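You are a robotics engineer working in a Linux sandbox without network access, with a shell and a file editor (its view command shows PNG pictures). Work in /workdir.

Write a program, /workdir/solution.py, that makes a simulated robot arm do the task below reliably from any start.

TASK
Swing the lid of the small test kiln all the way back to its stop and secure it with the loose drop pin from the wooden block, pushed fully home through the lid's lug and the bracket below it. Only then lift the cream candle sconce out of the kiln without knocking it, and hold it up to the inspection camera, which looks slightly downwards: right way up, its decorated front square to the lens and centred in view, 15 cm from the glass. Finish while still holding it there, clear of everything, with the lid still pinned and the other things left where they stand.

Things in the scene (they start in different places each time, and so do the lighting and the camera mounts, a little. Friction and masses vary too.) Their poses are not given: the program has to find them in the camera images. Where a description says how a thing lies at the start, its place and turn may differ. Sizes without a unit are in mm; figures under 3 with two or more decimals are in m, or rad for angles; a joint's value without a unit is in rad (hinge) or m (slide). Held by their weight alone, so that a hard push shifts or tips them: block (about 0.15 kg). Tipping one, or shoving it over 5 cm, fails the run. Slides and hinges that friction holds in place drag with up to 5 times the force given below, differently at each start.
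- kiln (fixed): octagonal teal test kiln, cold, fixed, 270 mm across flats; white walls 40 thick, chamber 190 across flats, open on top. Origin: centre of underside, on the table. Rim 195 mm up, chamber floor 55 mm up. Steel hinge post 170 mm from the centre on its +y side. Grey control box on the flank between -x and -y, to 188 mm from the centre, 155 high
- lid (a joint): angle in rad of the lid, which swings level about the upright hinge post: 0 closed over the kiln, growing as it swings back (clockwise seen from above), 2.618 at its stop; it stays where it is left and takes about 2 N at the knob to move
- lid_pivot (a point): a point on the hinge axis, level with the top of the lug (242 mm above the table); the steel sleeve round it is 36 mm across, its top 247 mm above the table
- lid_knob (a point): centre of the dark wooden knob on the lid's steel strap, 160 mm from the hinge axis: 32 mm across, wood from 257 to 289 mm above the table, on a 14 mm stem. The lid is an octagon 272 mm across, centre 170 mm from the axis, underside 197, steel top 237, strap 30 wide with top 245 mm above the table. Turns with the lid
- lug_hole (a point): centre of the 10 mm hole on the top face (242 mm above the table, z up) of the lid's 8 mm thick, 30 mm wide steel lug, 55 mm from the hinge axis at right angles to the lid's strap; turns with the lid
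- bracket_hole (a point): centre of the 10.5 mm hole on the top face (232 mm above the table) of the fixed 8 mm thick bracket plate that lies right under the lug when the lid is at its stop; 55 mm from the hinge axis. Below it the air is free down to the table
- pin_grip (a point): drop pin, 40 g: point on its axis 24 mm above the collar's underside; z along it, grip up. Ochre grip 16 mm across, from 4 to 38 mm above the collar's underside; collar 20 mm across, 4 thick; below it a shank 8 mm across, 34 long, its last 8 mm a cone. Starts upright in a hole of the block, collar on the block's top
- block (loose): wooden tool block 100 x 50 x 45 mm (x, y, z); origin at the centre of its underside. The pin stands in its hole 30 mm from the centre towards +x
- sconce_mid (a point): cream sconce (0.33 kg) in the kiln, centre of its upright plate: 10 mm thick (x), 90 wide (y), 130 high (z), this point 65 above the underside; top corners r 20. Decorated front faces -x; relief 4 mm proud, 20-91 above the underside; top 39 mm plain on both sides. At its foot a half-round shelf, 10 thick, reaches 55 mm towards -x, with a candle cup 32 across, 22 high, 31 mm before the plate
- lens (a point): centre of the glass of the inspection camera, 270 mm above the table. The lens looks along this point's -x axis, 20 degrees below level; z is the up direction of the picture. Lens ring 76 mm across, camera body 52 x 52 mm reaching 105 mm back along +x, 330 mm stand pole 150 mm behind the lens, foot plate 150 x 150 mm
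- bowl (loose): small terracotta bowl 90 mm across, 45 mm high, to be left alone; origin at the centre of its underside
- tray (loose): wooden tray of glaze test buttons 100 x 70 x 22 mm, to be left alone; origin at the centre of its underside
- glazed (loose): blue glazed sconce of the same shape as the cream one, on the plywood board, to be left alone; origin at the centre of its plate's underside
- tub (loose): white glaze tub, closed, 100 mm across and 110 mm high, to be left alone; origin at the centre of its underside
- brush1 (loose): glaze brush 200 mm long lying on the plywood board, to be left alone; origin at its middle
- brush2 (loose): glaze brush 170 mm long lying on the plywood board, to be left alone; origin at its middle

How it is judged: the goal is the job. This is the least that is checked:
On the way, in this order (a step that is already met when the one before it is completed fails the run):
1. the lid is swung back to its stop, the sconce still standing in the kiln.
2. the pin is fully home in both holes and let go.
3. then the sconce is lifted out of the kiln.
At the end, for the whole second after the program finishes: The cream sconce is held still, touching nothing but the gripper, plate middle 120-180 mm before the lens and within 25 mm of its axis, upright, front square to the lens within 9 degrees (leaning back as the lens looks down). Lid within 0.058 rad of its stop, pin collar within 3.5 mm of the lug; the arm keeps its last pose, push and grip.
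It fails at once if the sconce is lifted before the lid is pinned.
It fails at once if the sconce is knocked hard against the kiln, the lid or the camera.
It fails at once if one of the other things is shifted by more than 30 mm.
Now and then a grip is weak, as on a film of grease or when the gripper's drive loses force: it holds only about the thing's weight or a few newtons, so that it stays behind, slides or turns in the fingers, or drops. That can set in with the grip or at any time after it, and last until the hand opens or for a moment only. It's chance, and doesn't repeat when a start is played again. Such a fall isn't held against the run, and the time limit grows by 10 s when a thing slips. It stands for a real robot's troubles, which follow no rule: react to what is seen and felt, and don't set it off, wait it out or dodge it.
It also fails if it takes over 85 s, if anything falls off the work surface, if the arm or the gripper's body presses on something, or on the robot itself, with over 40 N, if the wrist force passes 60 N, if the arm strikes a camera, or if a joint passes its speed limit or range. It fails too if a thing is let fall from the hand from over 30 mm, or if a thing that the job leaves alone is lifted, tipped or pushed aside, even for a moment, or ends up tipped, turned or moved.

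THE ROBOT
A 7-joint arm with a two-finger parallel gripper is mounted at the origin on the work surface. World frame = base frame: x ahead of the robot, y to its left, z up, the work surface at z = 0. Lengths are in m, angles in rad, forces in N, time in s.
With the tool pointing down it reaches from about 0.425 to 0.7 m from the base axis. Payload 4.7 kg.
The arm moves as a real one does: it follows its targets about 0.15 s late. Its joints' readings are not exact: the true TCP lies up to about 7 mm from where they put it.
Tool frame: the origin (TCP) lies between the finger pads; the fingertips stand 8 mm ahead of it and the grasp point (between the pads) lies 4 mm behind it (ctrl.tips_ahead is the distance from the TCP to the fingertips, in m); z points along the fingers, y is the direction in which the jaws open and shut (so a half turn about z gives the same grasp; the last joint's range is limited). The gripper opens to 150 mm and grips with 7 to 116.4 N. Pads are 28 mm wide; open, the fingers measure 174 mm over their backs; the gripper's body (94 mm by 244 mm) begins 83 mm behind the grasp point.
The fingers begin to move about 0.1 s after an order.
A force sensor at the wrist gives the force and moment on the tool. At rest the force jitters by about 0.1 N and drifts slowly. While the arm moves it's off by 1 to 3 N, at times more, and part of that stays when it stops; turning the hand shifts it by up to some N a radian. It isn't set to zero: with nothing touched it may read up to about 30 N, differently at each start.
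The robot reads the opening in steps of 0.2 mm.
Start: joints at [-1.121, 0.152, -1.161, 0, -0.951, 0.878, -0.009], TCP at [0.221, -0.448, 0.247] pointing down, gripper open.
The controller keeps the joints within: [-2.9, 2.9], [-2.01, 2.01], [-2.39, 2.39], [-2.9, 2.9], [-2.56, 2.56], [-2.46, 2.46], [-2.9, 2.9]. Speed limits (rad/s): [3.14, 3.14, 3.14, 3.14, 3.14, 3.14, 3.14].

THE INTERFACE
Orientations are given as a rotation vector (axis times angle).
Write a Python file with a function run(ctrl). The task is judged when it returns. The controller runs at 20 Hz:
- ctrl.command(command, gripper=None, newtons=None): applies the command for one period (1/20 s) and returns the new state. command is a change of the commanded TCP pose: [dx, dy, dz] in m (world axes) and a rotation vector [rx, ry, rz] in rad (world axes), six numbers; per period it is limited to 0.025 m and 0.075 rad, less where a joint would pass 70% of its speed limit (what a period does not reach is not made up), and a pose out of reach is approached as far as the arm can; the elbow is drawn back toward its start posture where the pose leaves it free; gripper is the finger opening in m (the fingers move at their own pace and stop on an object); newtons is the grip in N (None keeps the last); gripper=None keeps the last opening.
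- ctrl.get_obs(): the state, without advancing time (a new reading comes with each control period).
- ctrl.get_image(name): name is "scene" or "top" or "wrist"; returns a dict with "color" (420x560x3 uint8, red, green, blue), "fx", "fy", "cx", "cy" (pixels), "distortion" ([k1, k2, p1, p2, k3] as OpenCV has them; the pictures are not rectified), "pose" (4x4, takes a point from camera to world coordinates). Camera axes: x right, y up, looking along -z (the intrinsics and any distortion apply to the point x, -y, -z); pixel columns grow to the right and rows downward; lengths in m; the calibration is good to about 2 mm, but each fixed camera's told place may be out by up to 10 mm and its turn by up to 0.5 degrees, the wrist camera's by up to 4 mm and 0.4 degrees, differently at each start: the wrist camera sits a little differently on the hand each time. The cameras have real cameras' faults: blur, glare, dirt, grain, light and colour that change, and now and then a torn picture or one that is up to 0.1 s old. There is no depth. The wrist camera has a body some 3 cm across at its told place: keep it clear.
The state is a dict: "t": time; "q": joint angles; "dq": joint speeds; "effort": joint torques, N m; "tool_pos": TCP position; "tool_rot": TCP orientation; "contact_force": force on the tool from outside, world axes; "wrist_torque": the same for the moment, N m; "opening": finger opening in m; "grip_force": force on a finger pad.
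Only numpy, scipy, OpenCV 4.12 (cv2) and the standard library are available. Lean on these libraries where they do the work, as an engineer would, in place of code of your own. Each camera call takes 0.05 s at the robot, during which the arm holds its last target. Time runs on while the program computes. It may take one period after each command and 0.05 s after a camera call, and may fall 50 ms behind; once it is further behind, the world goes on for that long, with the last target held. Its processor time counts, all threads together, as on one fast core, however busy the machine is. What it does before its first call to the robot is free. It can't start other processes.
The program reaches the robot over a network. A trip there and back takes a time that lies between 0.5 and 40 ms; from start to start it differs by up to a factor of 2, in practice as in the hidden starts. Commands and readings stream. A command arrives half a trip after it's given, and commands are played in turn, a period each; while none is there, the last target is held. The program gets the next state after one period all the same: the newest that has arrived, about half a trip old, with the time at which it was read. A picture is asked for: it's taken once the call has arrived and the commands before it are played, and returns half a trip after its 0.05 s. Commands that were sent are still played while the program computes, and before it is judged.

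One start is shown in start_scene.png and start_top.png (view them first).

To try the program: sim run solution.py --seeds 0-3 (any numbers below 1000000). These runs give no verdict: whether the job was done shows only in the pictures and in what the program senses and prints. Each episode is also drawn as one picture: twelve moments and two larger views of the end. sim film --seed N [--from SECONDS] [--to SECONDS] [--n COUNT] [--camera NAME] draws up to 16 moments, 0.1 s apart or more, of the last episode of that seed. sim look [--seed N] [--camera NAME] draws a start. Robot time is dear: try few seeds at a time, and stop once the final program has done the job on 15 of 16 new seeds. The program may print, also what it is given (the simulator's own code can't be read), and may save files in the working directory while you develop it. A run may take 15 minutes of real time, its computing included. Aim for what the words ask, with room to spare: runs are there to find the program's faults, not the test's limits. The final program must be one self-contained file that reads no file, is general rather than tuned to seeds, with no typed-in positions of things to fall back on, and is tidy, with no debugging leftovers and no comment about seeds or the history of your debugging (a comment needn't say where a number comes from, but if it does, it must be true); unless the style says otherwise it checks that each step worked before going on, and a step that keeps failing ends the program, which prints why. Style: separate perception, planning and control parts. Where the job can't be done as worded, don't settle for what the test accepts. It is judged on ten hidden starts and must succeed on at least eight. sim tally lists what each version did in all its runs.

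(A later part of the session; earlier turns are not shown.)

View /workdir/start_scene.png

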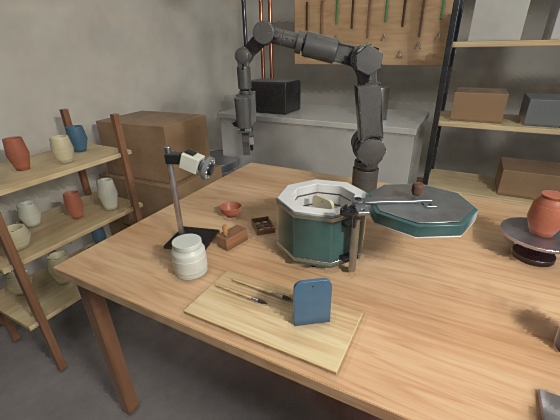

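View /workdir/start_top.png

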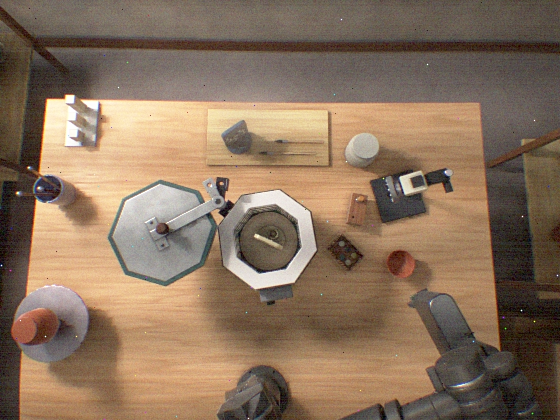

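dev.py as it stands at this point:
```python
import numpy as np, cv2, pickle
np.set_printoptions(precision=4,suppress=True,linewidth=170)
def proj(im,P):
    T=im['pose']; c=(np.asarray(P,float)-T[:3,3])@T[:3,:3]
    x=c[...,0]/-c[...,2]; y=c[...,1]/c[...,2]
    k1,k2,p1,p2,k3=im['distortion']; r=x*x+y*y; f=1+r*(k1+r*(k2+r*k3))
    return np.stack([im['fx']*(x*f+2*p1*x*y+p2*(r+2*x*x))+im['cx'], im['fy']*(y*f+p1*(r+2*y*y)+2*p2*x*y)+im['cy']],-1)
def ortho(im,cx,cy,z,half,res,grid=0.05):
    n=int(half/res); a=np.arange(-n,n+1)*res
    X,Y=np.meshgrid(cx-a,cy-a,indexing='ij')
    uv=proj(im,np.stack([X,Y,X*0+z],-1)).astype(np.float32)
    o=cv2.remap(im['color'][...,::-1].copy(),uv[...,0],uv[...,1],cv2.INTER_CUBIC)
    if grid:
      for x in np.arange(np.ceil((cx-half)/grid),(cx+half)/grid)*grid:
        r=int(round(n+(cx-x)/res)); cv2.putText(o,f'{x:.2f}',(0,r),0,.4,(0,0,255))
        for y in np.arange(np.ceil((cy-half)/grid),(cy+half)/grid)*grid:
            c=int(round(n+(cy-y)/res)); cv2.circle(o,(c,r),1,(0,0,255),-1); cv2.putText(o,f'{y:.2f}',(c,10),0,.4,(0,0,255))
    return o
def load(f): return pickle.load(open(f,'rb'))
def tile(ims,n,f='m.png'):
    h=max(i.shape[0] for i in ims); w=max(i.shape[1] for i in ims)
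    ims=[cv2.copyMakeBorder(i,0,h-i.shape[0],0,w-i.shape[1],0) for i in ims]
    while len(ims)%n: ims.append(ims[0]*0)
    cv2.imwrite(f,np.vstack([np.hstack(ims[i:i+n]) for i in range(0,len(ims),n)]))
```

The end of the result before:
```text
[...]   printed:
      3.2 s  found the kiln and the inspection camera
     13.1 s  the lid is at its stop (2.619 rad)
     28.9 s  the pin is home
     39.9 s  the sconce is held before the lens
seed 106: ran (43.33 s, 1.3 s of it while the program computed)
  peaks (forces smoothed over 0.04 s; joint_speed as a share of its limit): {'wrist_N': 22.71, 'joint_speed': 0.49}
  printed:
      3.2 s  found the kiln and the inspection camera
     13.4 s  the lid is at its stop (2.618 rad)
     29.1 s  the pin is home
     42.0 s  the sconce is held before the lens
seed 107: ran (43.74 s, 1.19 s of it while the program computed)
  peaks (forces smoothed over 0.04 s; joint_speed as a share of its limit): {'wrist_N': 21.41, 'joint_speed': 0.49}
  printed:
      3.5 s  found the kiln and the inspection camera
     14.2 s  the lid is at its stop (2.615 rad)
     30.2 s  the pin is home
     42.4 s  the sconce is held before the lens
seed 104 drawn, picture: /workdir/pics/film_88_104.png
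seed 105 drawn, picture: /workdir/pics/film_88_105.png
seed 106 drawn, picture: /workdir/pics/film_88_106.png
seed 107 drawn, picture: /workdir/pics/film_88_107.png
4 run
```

```bash
cd /workdir && sim run solution.py --seeds 108-111 2>&1 | grep -v "found the"; cat > ends.py <<'E'
import sys,glob,cv2,re
from dev import tile
out=[]
for s in sys.argv[1:]:
    f=max(glob.glob(f'pics/film_*_{s}.png'),key=lambda f:int(f.split('_')[1])); im=cv2.imread(f)
    side=cv2.resize(im[450:675,900:1200],(600,450),interpolation=cv2.INTER_CUBIC)
    row=cv2.hconcat([side,im[675:1125]]); cv2.putText(row,s,(5,440),0,1,(0,0,255),2); out.append(row)
tile(out,1)
E
python3 ends.py 104 105 106 107; cp m.png e1.png; python3 ends.py 108 109 110 111
```

View /workdir/e1.png

View /workdir/m.png

```text
seed 108: ran (42.78 s, 1.22 s of it while the program computed)
  peaks (forces smoothed over 0.04 s; joint_speed as a share of its limit): {'wrist_N': 24.28, 'joint_speed': 0.49}
  printed:
     13.7 s  the lid is at its stop (2.612 rad)
     30.6 s  the pin is home
     41.5 s  the sconce is held before the lens
seed 109: ran (44.25 s, 1.27 s of it while the program computed)
  peaks (forces smoothed over 0.04 s; joint_speed as a share of its limit): {'wrist_N': 16.9, 'joint_speed': 0.48}
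  printed:
     13.4 s  the lid is at its stop (2.623 rad)
     31.1 s  the pin is home
     42.9 s  the sconce is held before the lens
seed 110: ran (61.99 s, 1.35 s of it while the program computed)
  peaks (forces smoothed over 0.04 s; joint_speed as a share of its limit): {'wrist_N': 26.07, 'joint_speed': 0.47}
  printed:
     14.5 s  the lid is at its stop (2.617 rad)
     35.2 s  the pin is home
     46.5 s  sconce: put back while lifting: grip 29 N, wrist 2 N
     60.7 s  the sconce is held before the lens
seed 111: ran (42.03 s, 1.17 s of it while the program computed)
  peaks (forces smoothed over 0.04 s; joint_speed as a share of its limit): {'wrist_N': 23.31, 'joint_speed': 0.49}
  printed:
     14.0 s  the lid is at its stop (2.620 rad)
     29.2 s  the pin is home
     40.7 s  the sconce is held before the lens
seed 108 drawn, picture: /workdir/pics/film_92_108.png
seed 109 drawn, picture: /workdir/pics/film_92_109.png
seed 110 drawn, picture: /workdir/pics/film_92_110.png
seed 111 drawn, picture: /workdir/pics/film_92_111.png
4 run
```

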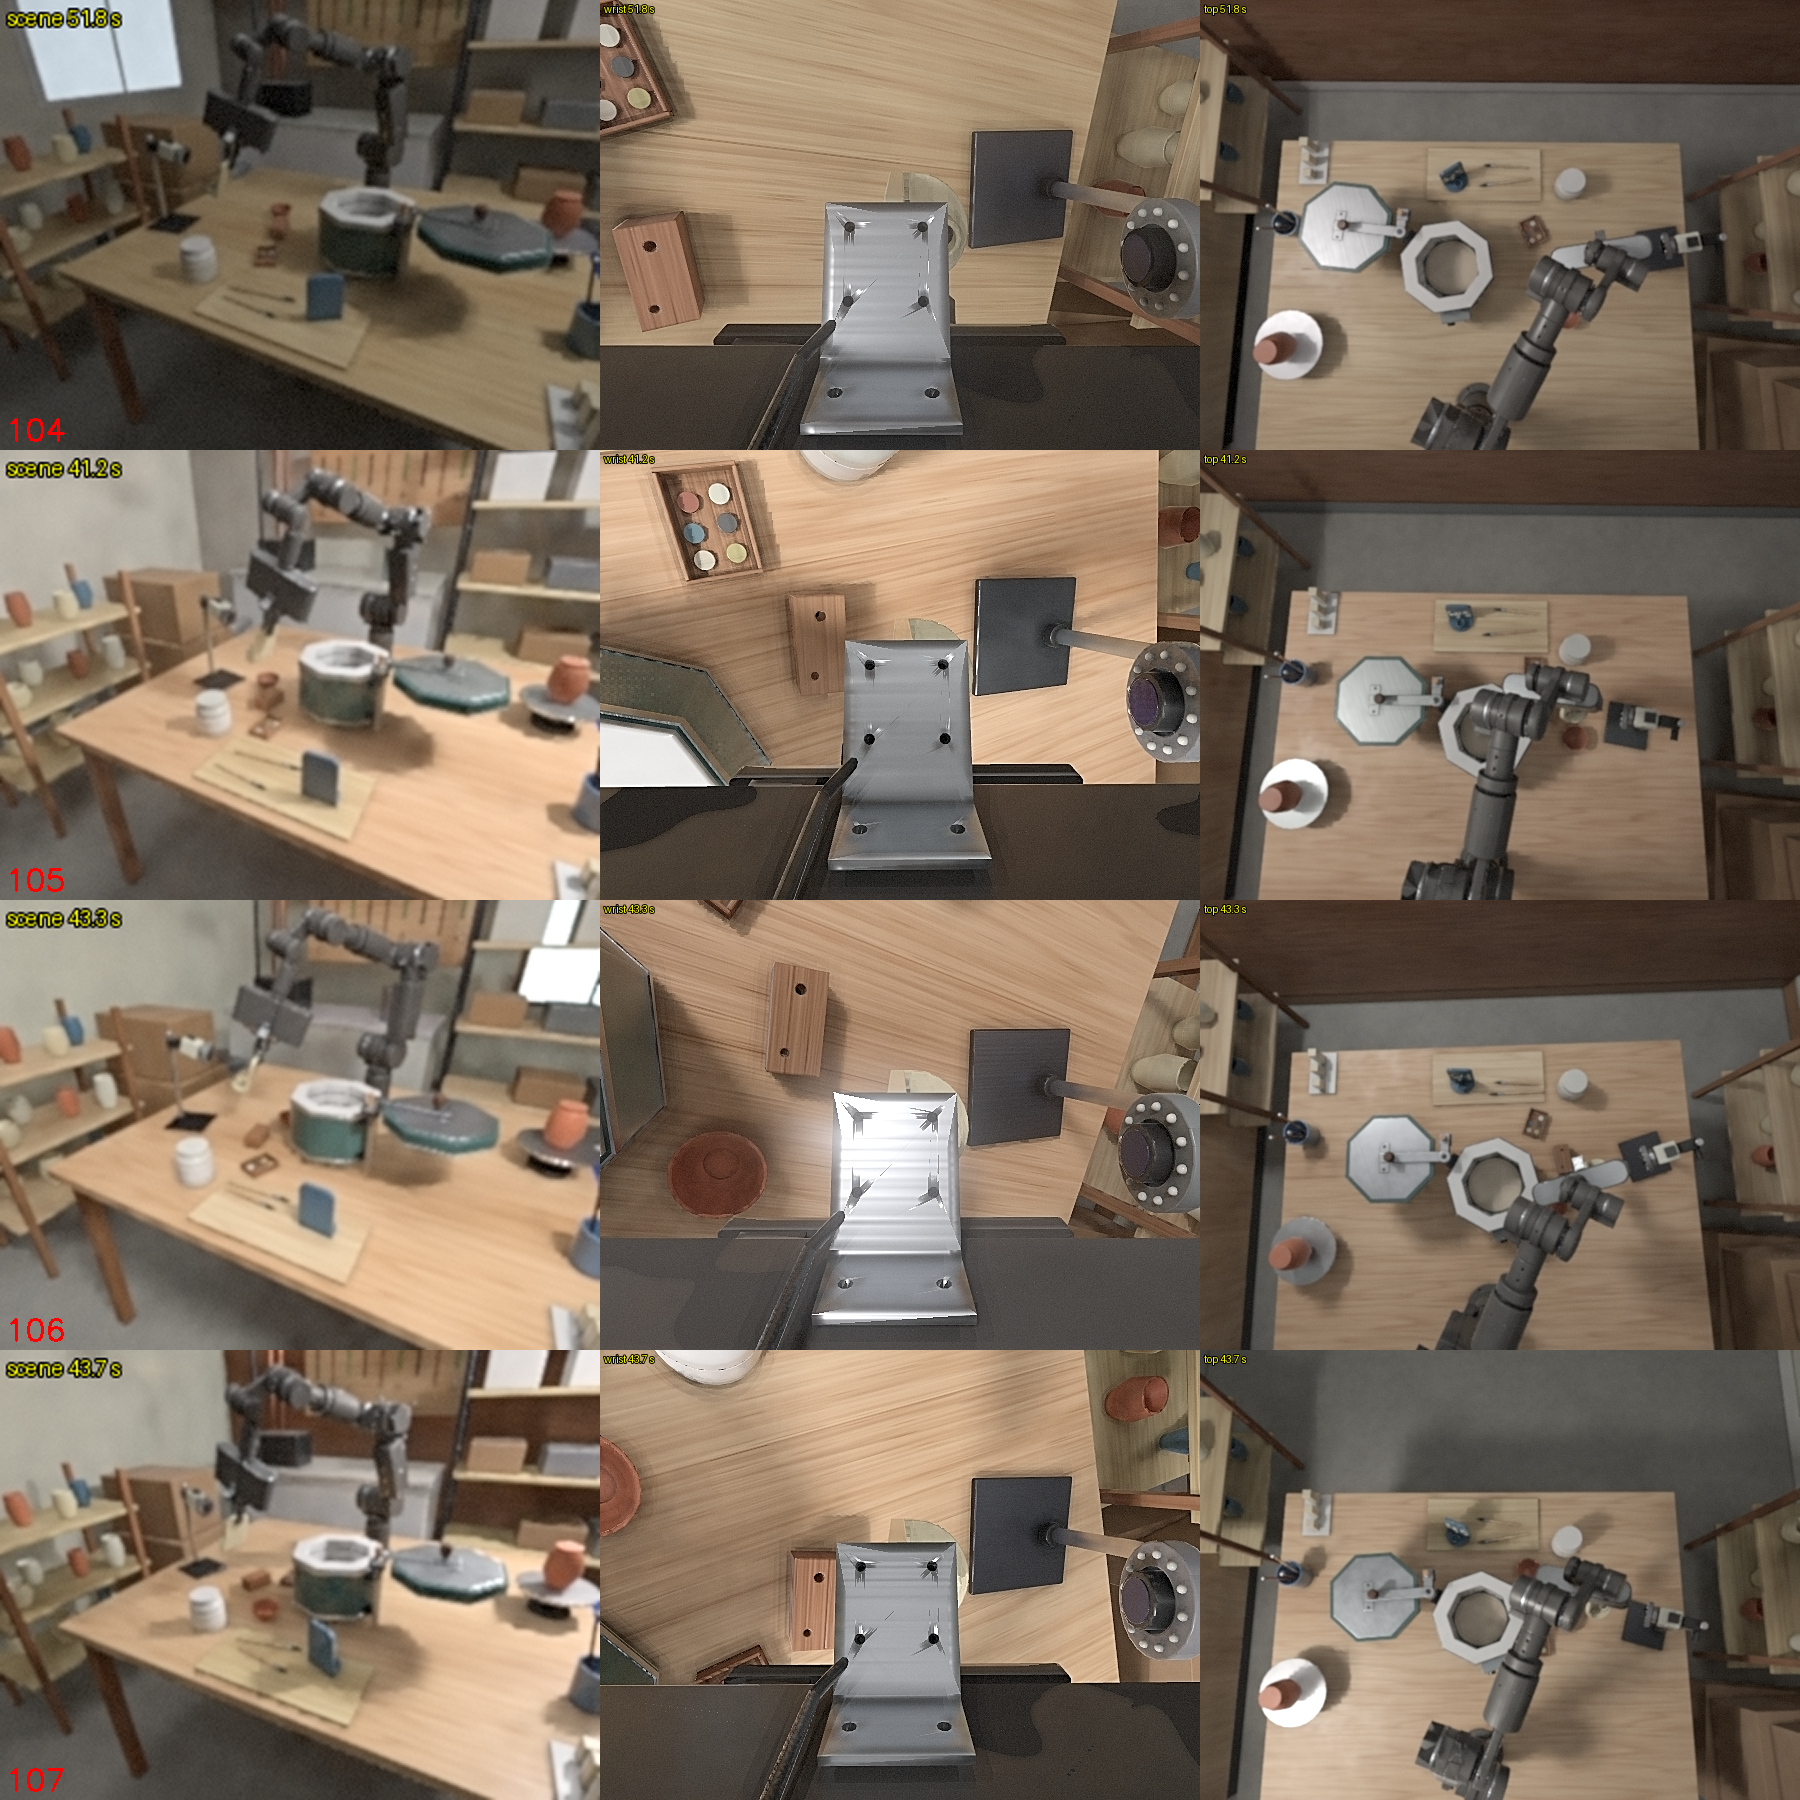

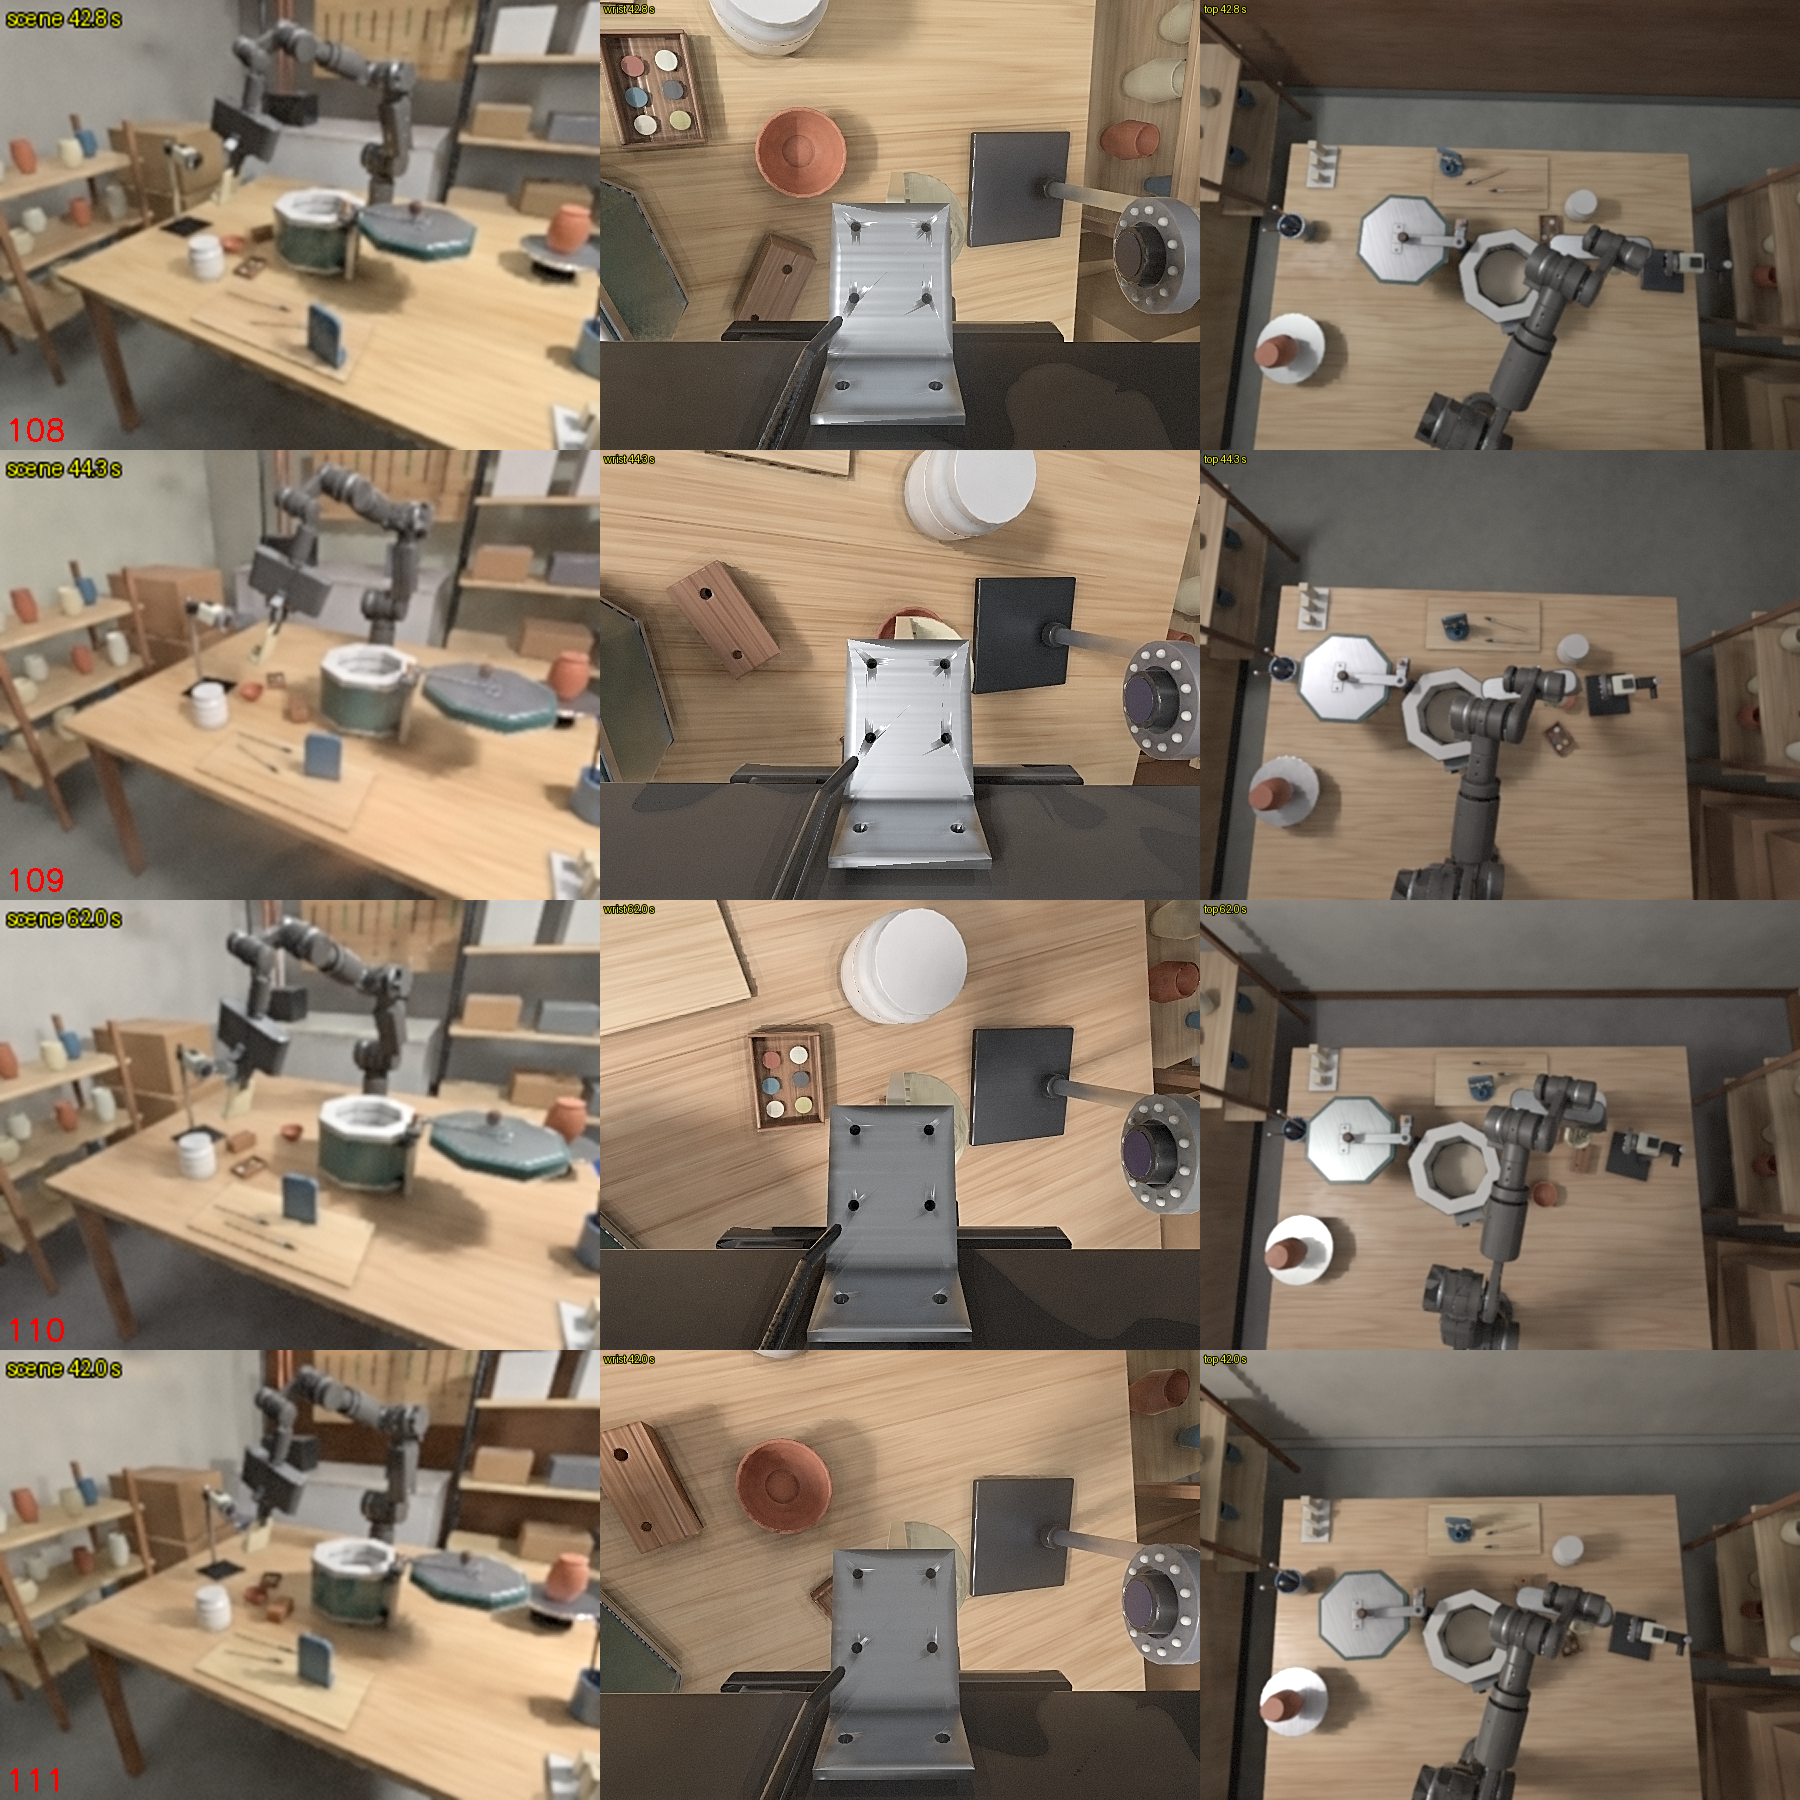

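```bash
cd /workdir && sim run solution.py --seeds 112-115 2>&1 | grep -v "found the\|drawn"
```

```text
seed 112: ran (43.23 s, 1.24 s of it while the program computed)
  peaks (forces smoothed over 0.04 s; joint_speed as a share of its limit): {'wrist_N': 24.09, 'joint_speed': 0.47}
  printed:
     14.0 s  the lid is at its stop (2.618 rad)
     30.3 s  the pin is home
     41.9 s  the sconce is held before the lens
seed 113: ran (44.84 s, 1.19 s of it while the program computed)
  peaks (forces smoothed over 0.04 s; joint_speed as a share of its limit): {'wrist_N': 20.75, 'joint_speed': 0.49}
  printed:
     14.2 s  the lid is at its stop (2.620 rad)
     30.0 s  the pin is home
     43.5 s  the sconce is held before the lens
seed 114: ran (44.24 s, 1.2 s of it while the program computed)
  peaks (forces smoothed over 0.04 s; joint_speed as a share of its limit): {'wrist_N': 23.76, 'joint_speed': 0.42}
  printed:
     13.0 s  the lid is at its stop (2.617 rad)
     30.9 s  the pin is home
     42.9 s  the sconce is held before the lens
seed 115: ran (52.73 s, 1.23 s of it while the program computed)
  peaks (forces smoothed over 0.04 s; joint_speed as a share of its limit): {'wrist_N': 23.84, 'joint_speed': 0.49}
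  printed:
     15.0 s  the lid is at its stop (2.621 rad)
     21.9 s  pin: put back while lifting: grip 23 N, wrist 0 N
     38.4 s  the pin is home
     51.4 s  the sconce is held before the lens
4 run
```

```bash
cd /workdir && sim run solution.py --seeds 116-119 2>&1 | grep -v "found the\|drawn"; python3 ends.py 112 113 114 115; cp m.png e1.png; python3 ends.py 116 117 118 119; sim tally | tail -4; md5sum solution.py
```

View /workdir/e1.png

View /workdir/m.png

```text
seed 116: ran (44.56 s, 1.16 s of it while the program computed)
  peaks (forces smoothed over 0.04 s; joint_speed as a share of its limit): {'wrist_N': 19.93, 'joint_speed': 0.51}
  printed:
     14.5 s  the lid is at its stop (2.619 rad)
     31.2 s  the pin is home
     43.2 s  the sconce is held before the lens
seed 117: ran (43.83 s, 1.23 s of it while the program computed)
  peaks (forces smoothed over 0.04 s; joint_speed as a share of its limit): {'wrist_N': 25.75, 'joint_speed': 0.52}
  printed:
     14.6 s  the lid is at its stop (2.619 rad)
     30.2 s  the pin is home
     42.5 s  the sconce is held before the lens
seed 118: ran (45.01 s, 1.14 s of it while the program computed)
  peaks (forces smoothed over 0.04 s; joint_speed as a share of its limit): {'wrist_N': 23.75, 'joint_speed': 0.49}
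  printed:
     14.6 s  the lid is at its stop (2.620 rad)
     30.9 s  the pin is home
     43.7 s  the sconce is held before the lens
seed 119: ran (42.61 s, 1.16 s of it while the program computed)
  peaks (forces smoothed over 0.04 s; joint_speed as a share of its limit): {'wrist_N': 25.25, 'joint_speed': 0.49}
  printed:
     13.5 s  the lid is at its stop (2.618 rad)
     29.9 s  the pin is home
     41.3 s  the sconce is held before the lens
4 run
version 28, dev_run.py: 1 runs, on seeds 15; peak wrist force 18 N, highest fall 73 mm, largest shift of a thing to be left alone 0 mm
version 29, solution.py: 4 runs, on seeds 100-103; peak wrist force 24 N, highest fall 0 mm, largest shift of a thing to be left alone 1 mm
version 30, dev_run.py: 1 runs, on seeds 103; peak wrist force 21 N, highest fall 0 mm, largest shift of a thing to be left alone 0 mm
version 31, solution.py as it stands: 16 runs, on seeds 104-119; peak wrist force 26 N, highest fall 0 mm, largest shift of a thing to be left alone 1 mm
5c5dd45b69c057ee5246e0e9ef665f54  solution.py
```

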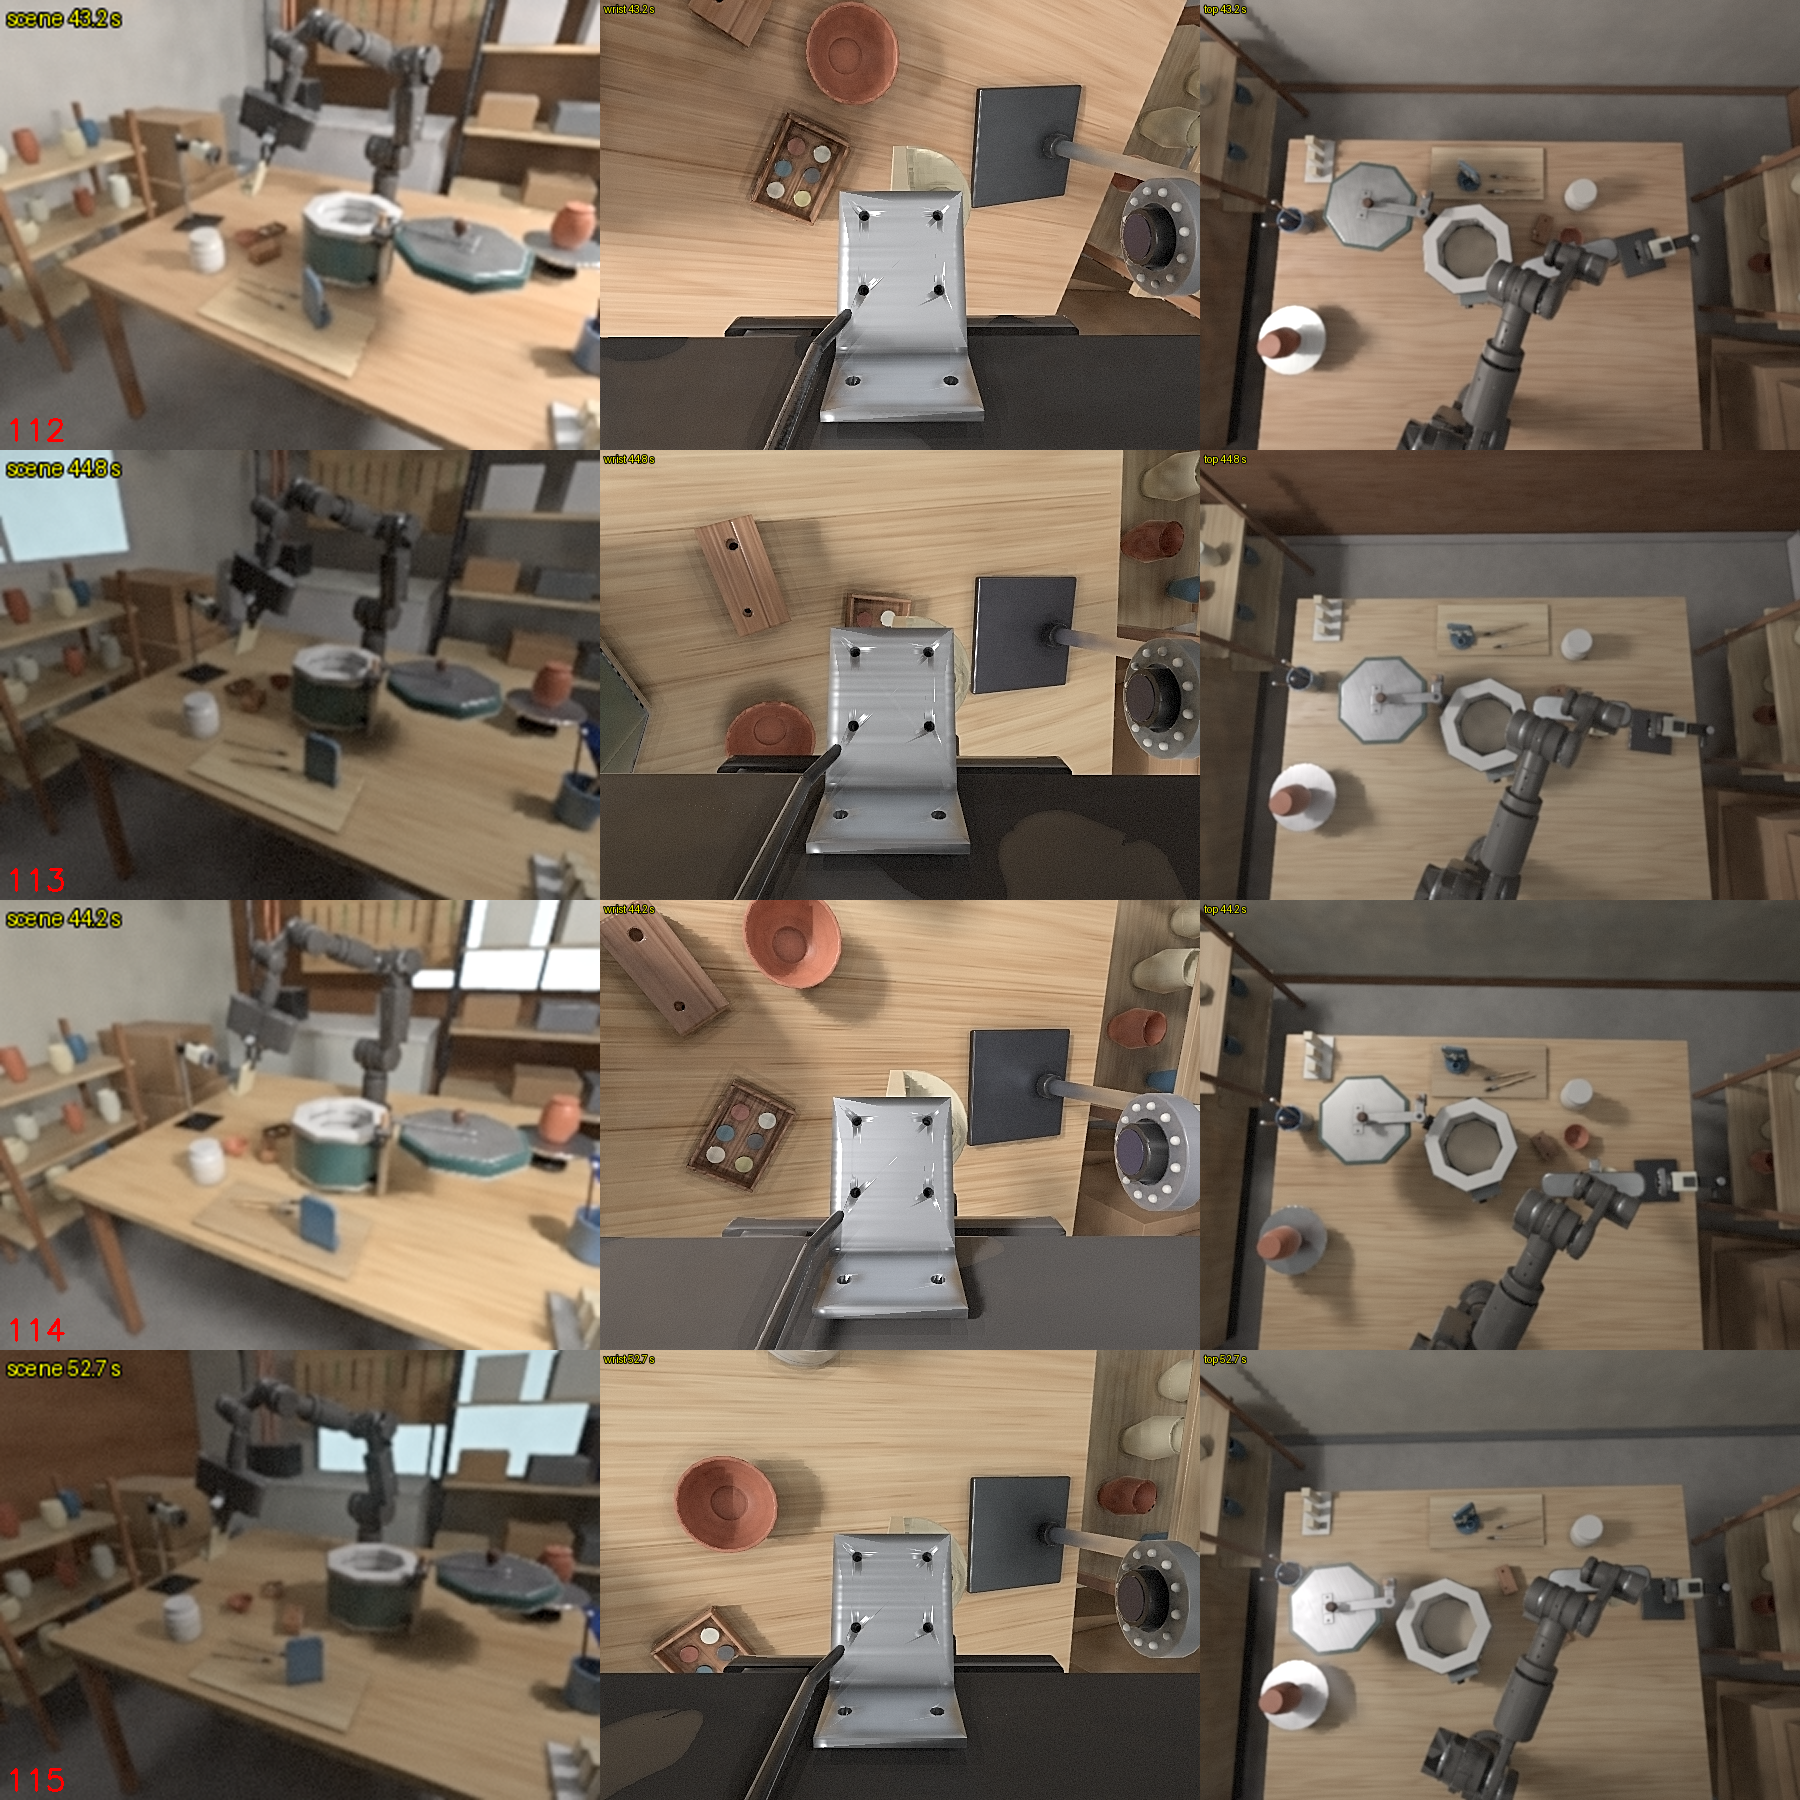

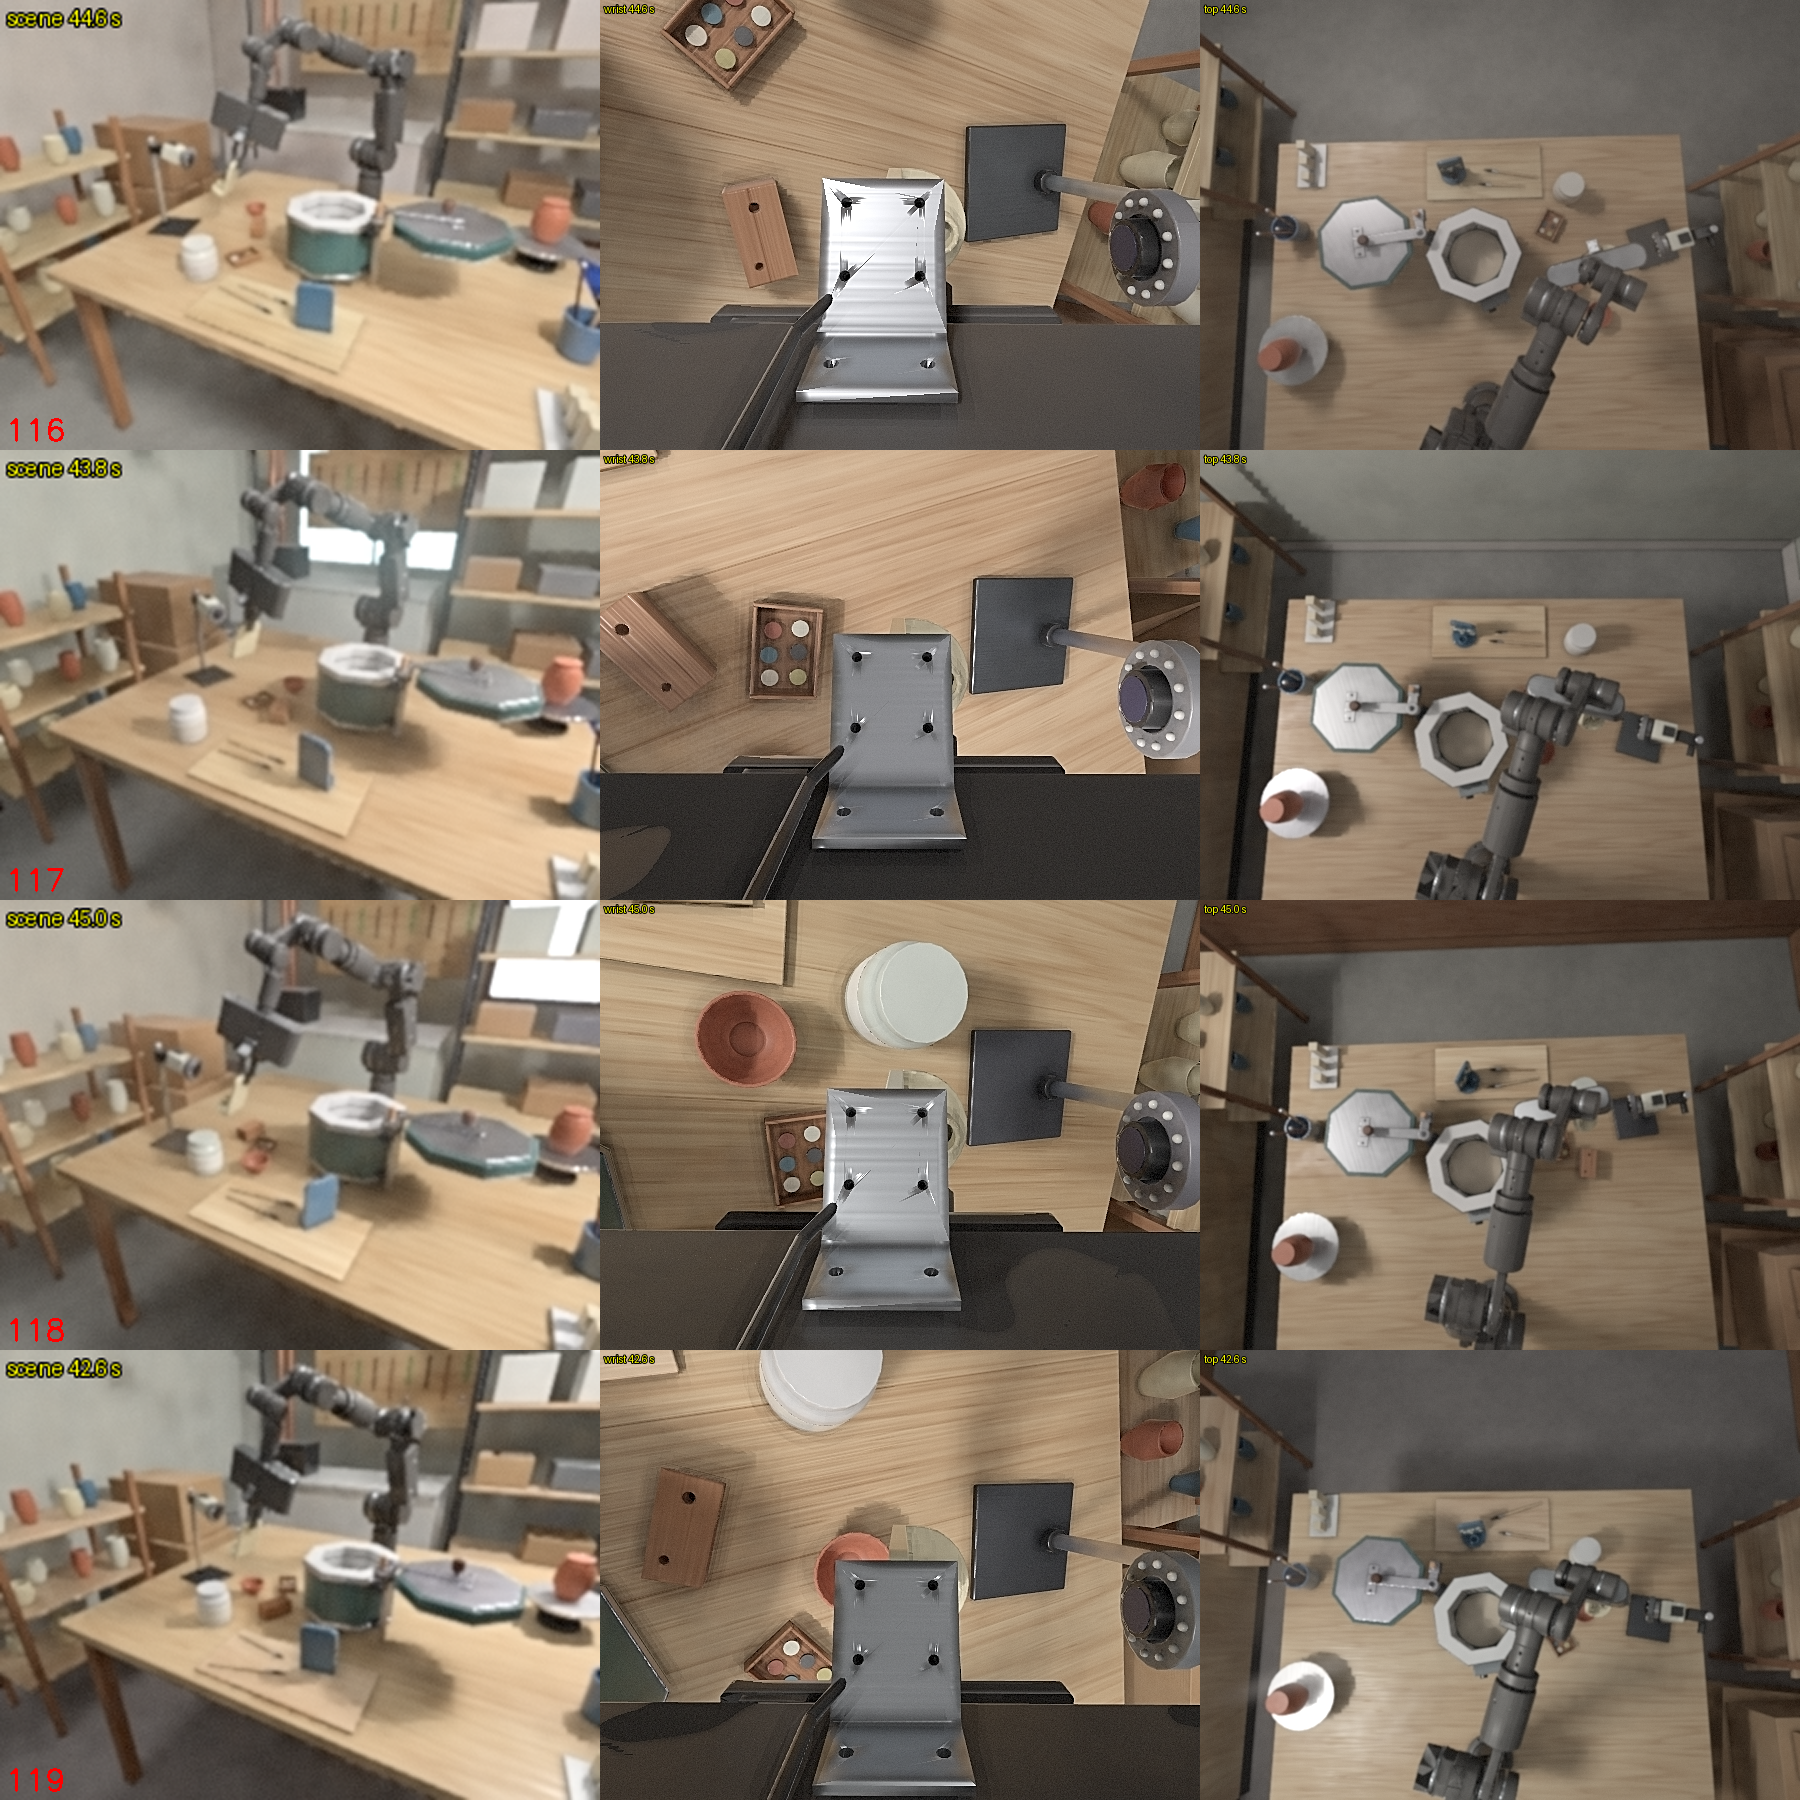

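```bash
cd /workdir && grep -n -i "seed\|debug\|open(\|pickle\|TODO\|print(" solution.py; grep -n "^import\|^from\|^# ---" solution.py; wc -l solution.py; md5sum solution.py
```

```text
1169:        print(f"{self.arm.state['t']:5.1f} s  {text}")
7:from dataclasses import dataclass
8:from functools import partial
10:import cv2
11:import numpy as np
12:from scipy.optimize import least_squares
13:from scipy.spatial.transform import Rotation
40:# ---------------------------------------------------------------- geometry
142:# ---------------------------------------------------------------- perception: edge models
310:# ---------------------------------------------------------------- perception: matching
469:# ---------------------------------------------------------------- perception: the things
739:# ---------------------------------------------------------------- planning
1027:# ---------------------------------------------------------------- control
1155:# ---------------------------------------------------------------- the job
1577 solution.py
5c5dd45b69c057ee5246e0e9ef665f54  solution.py
```

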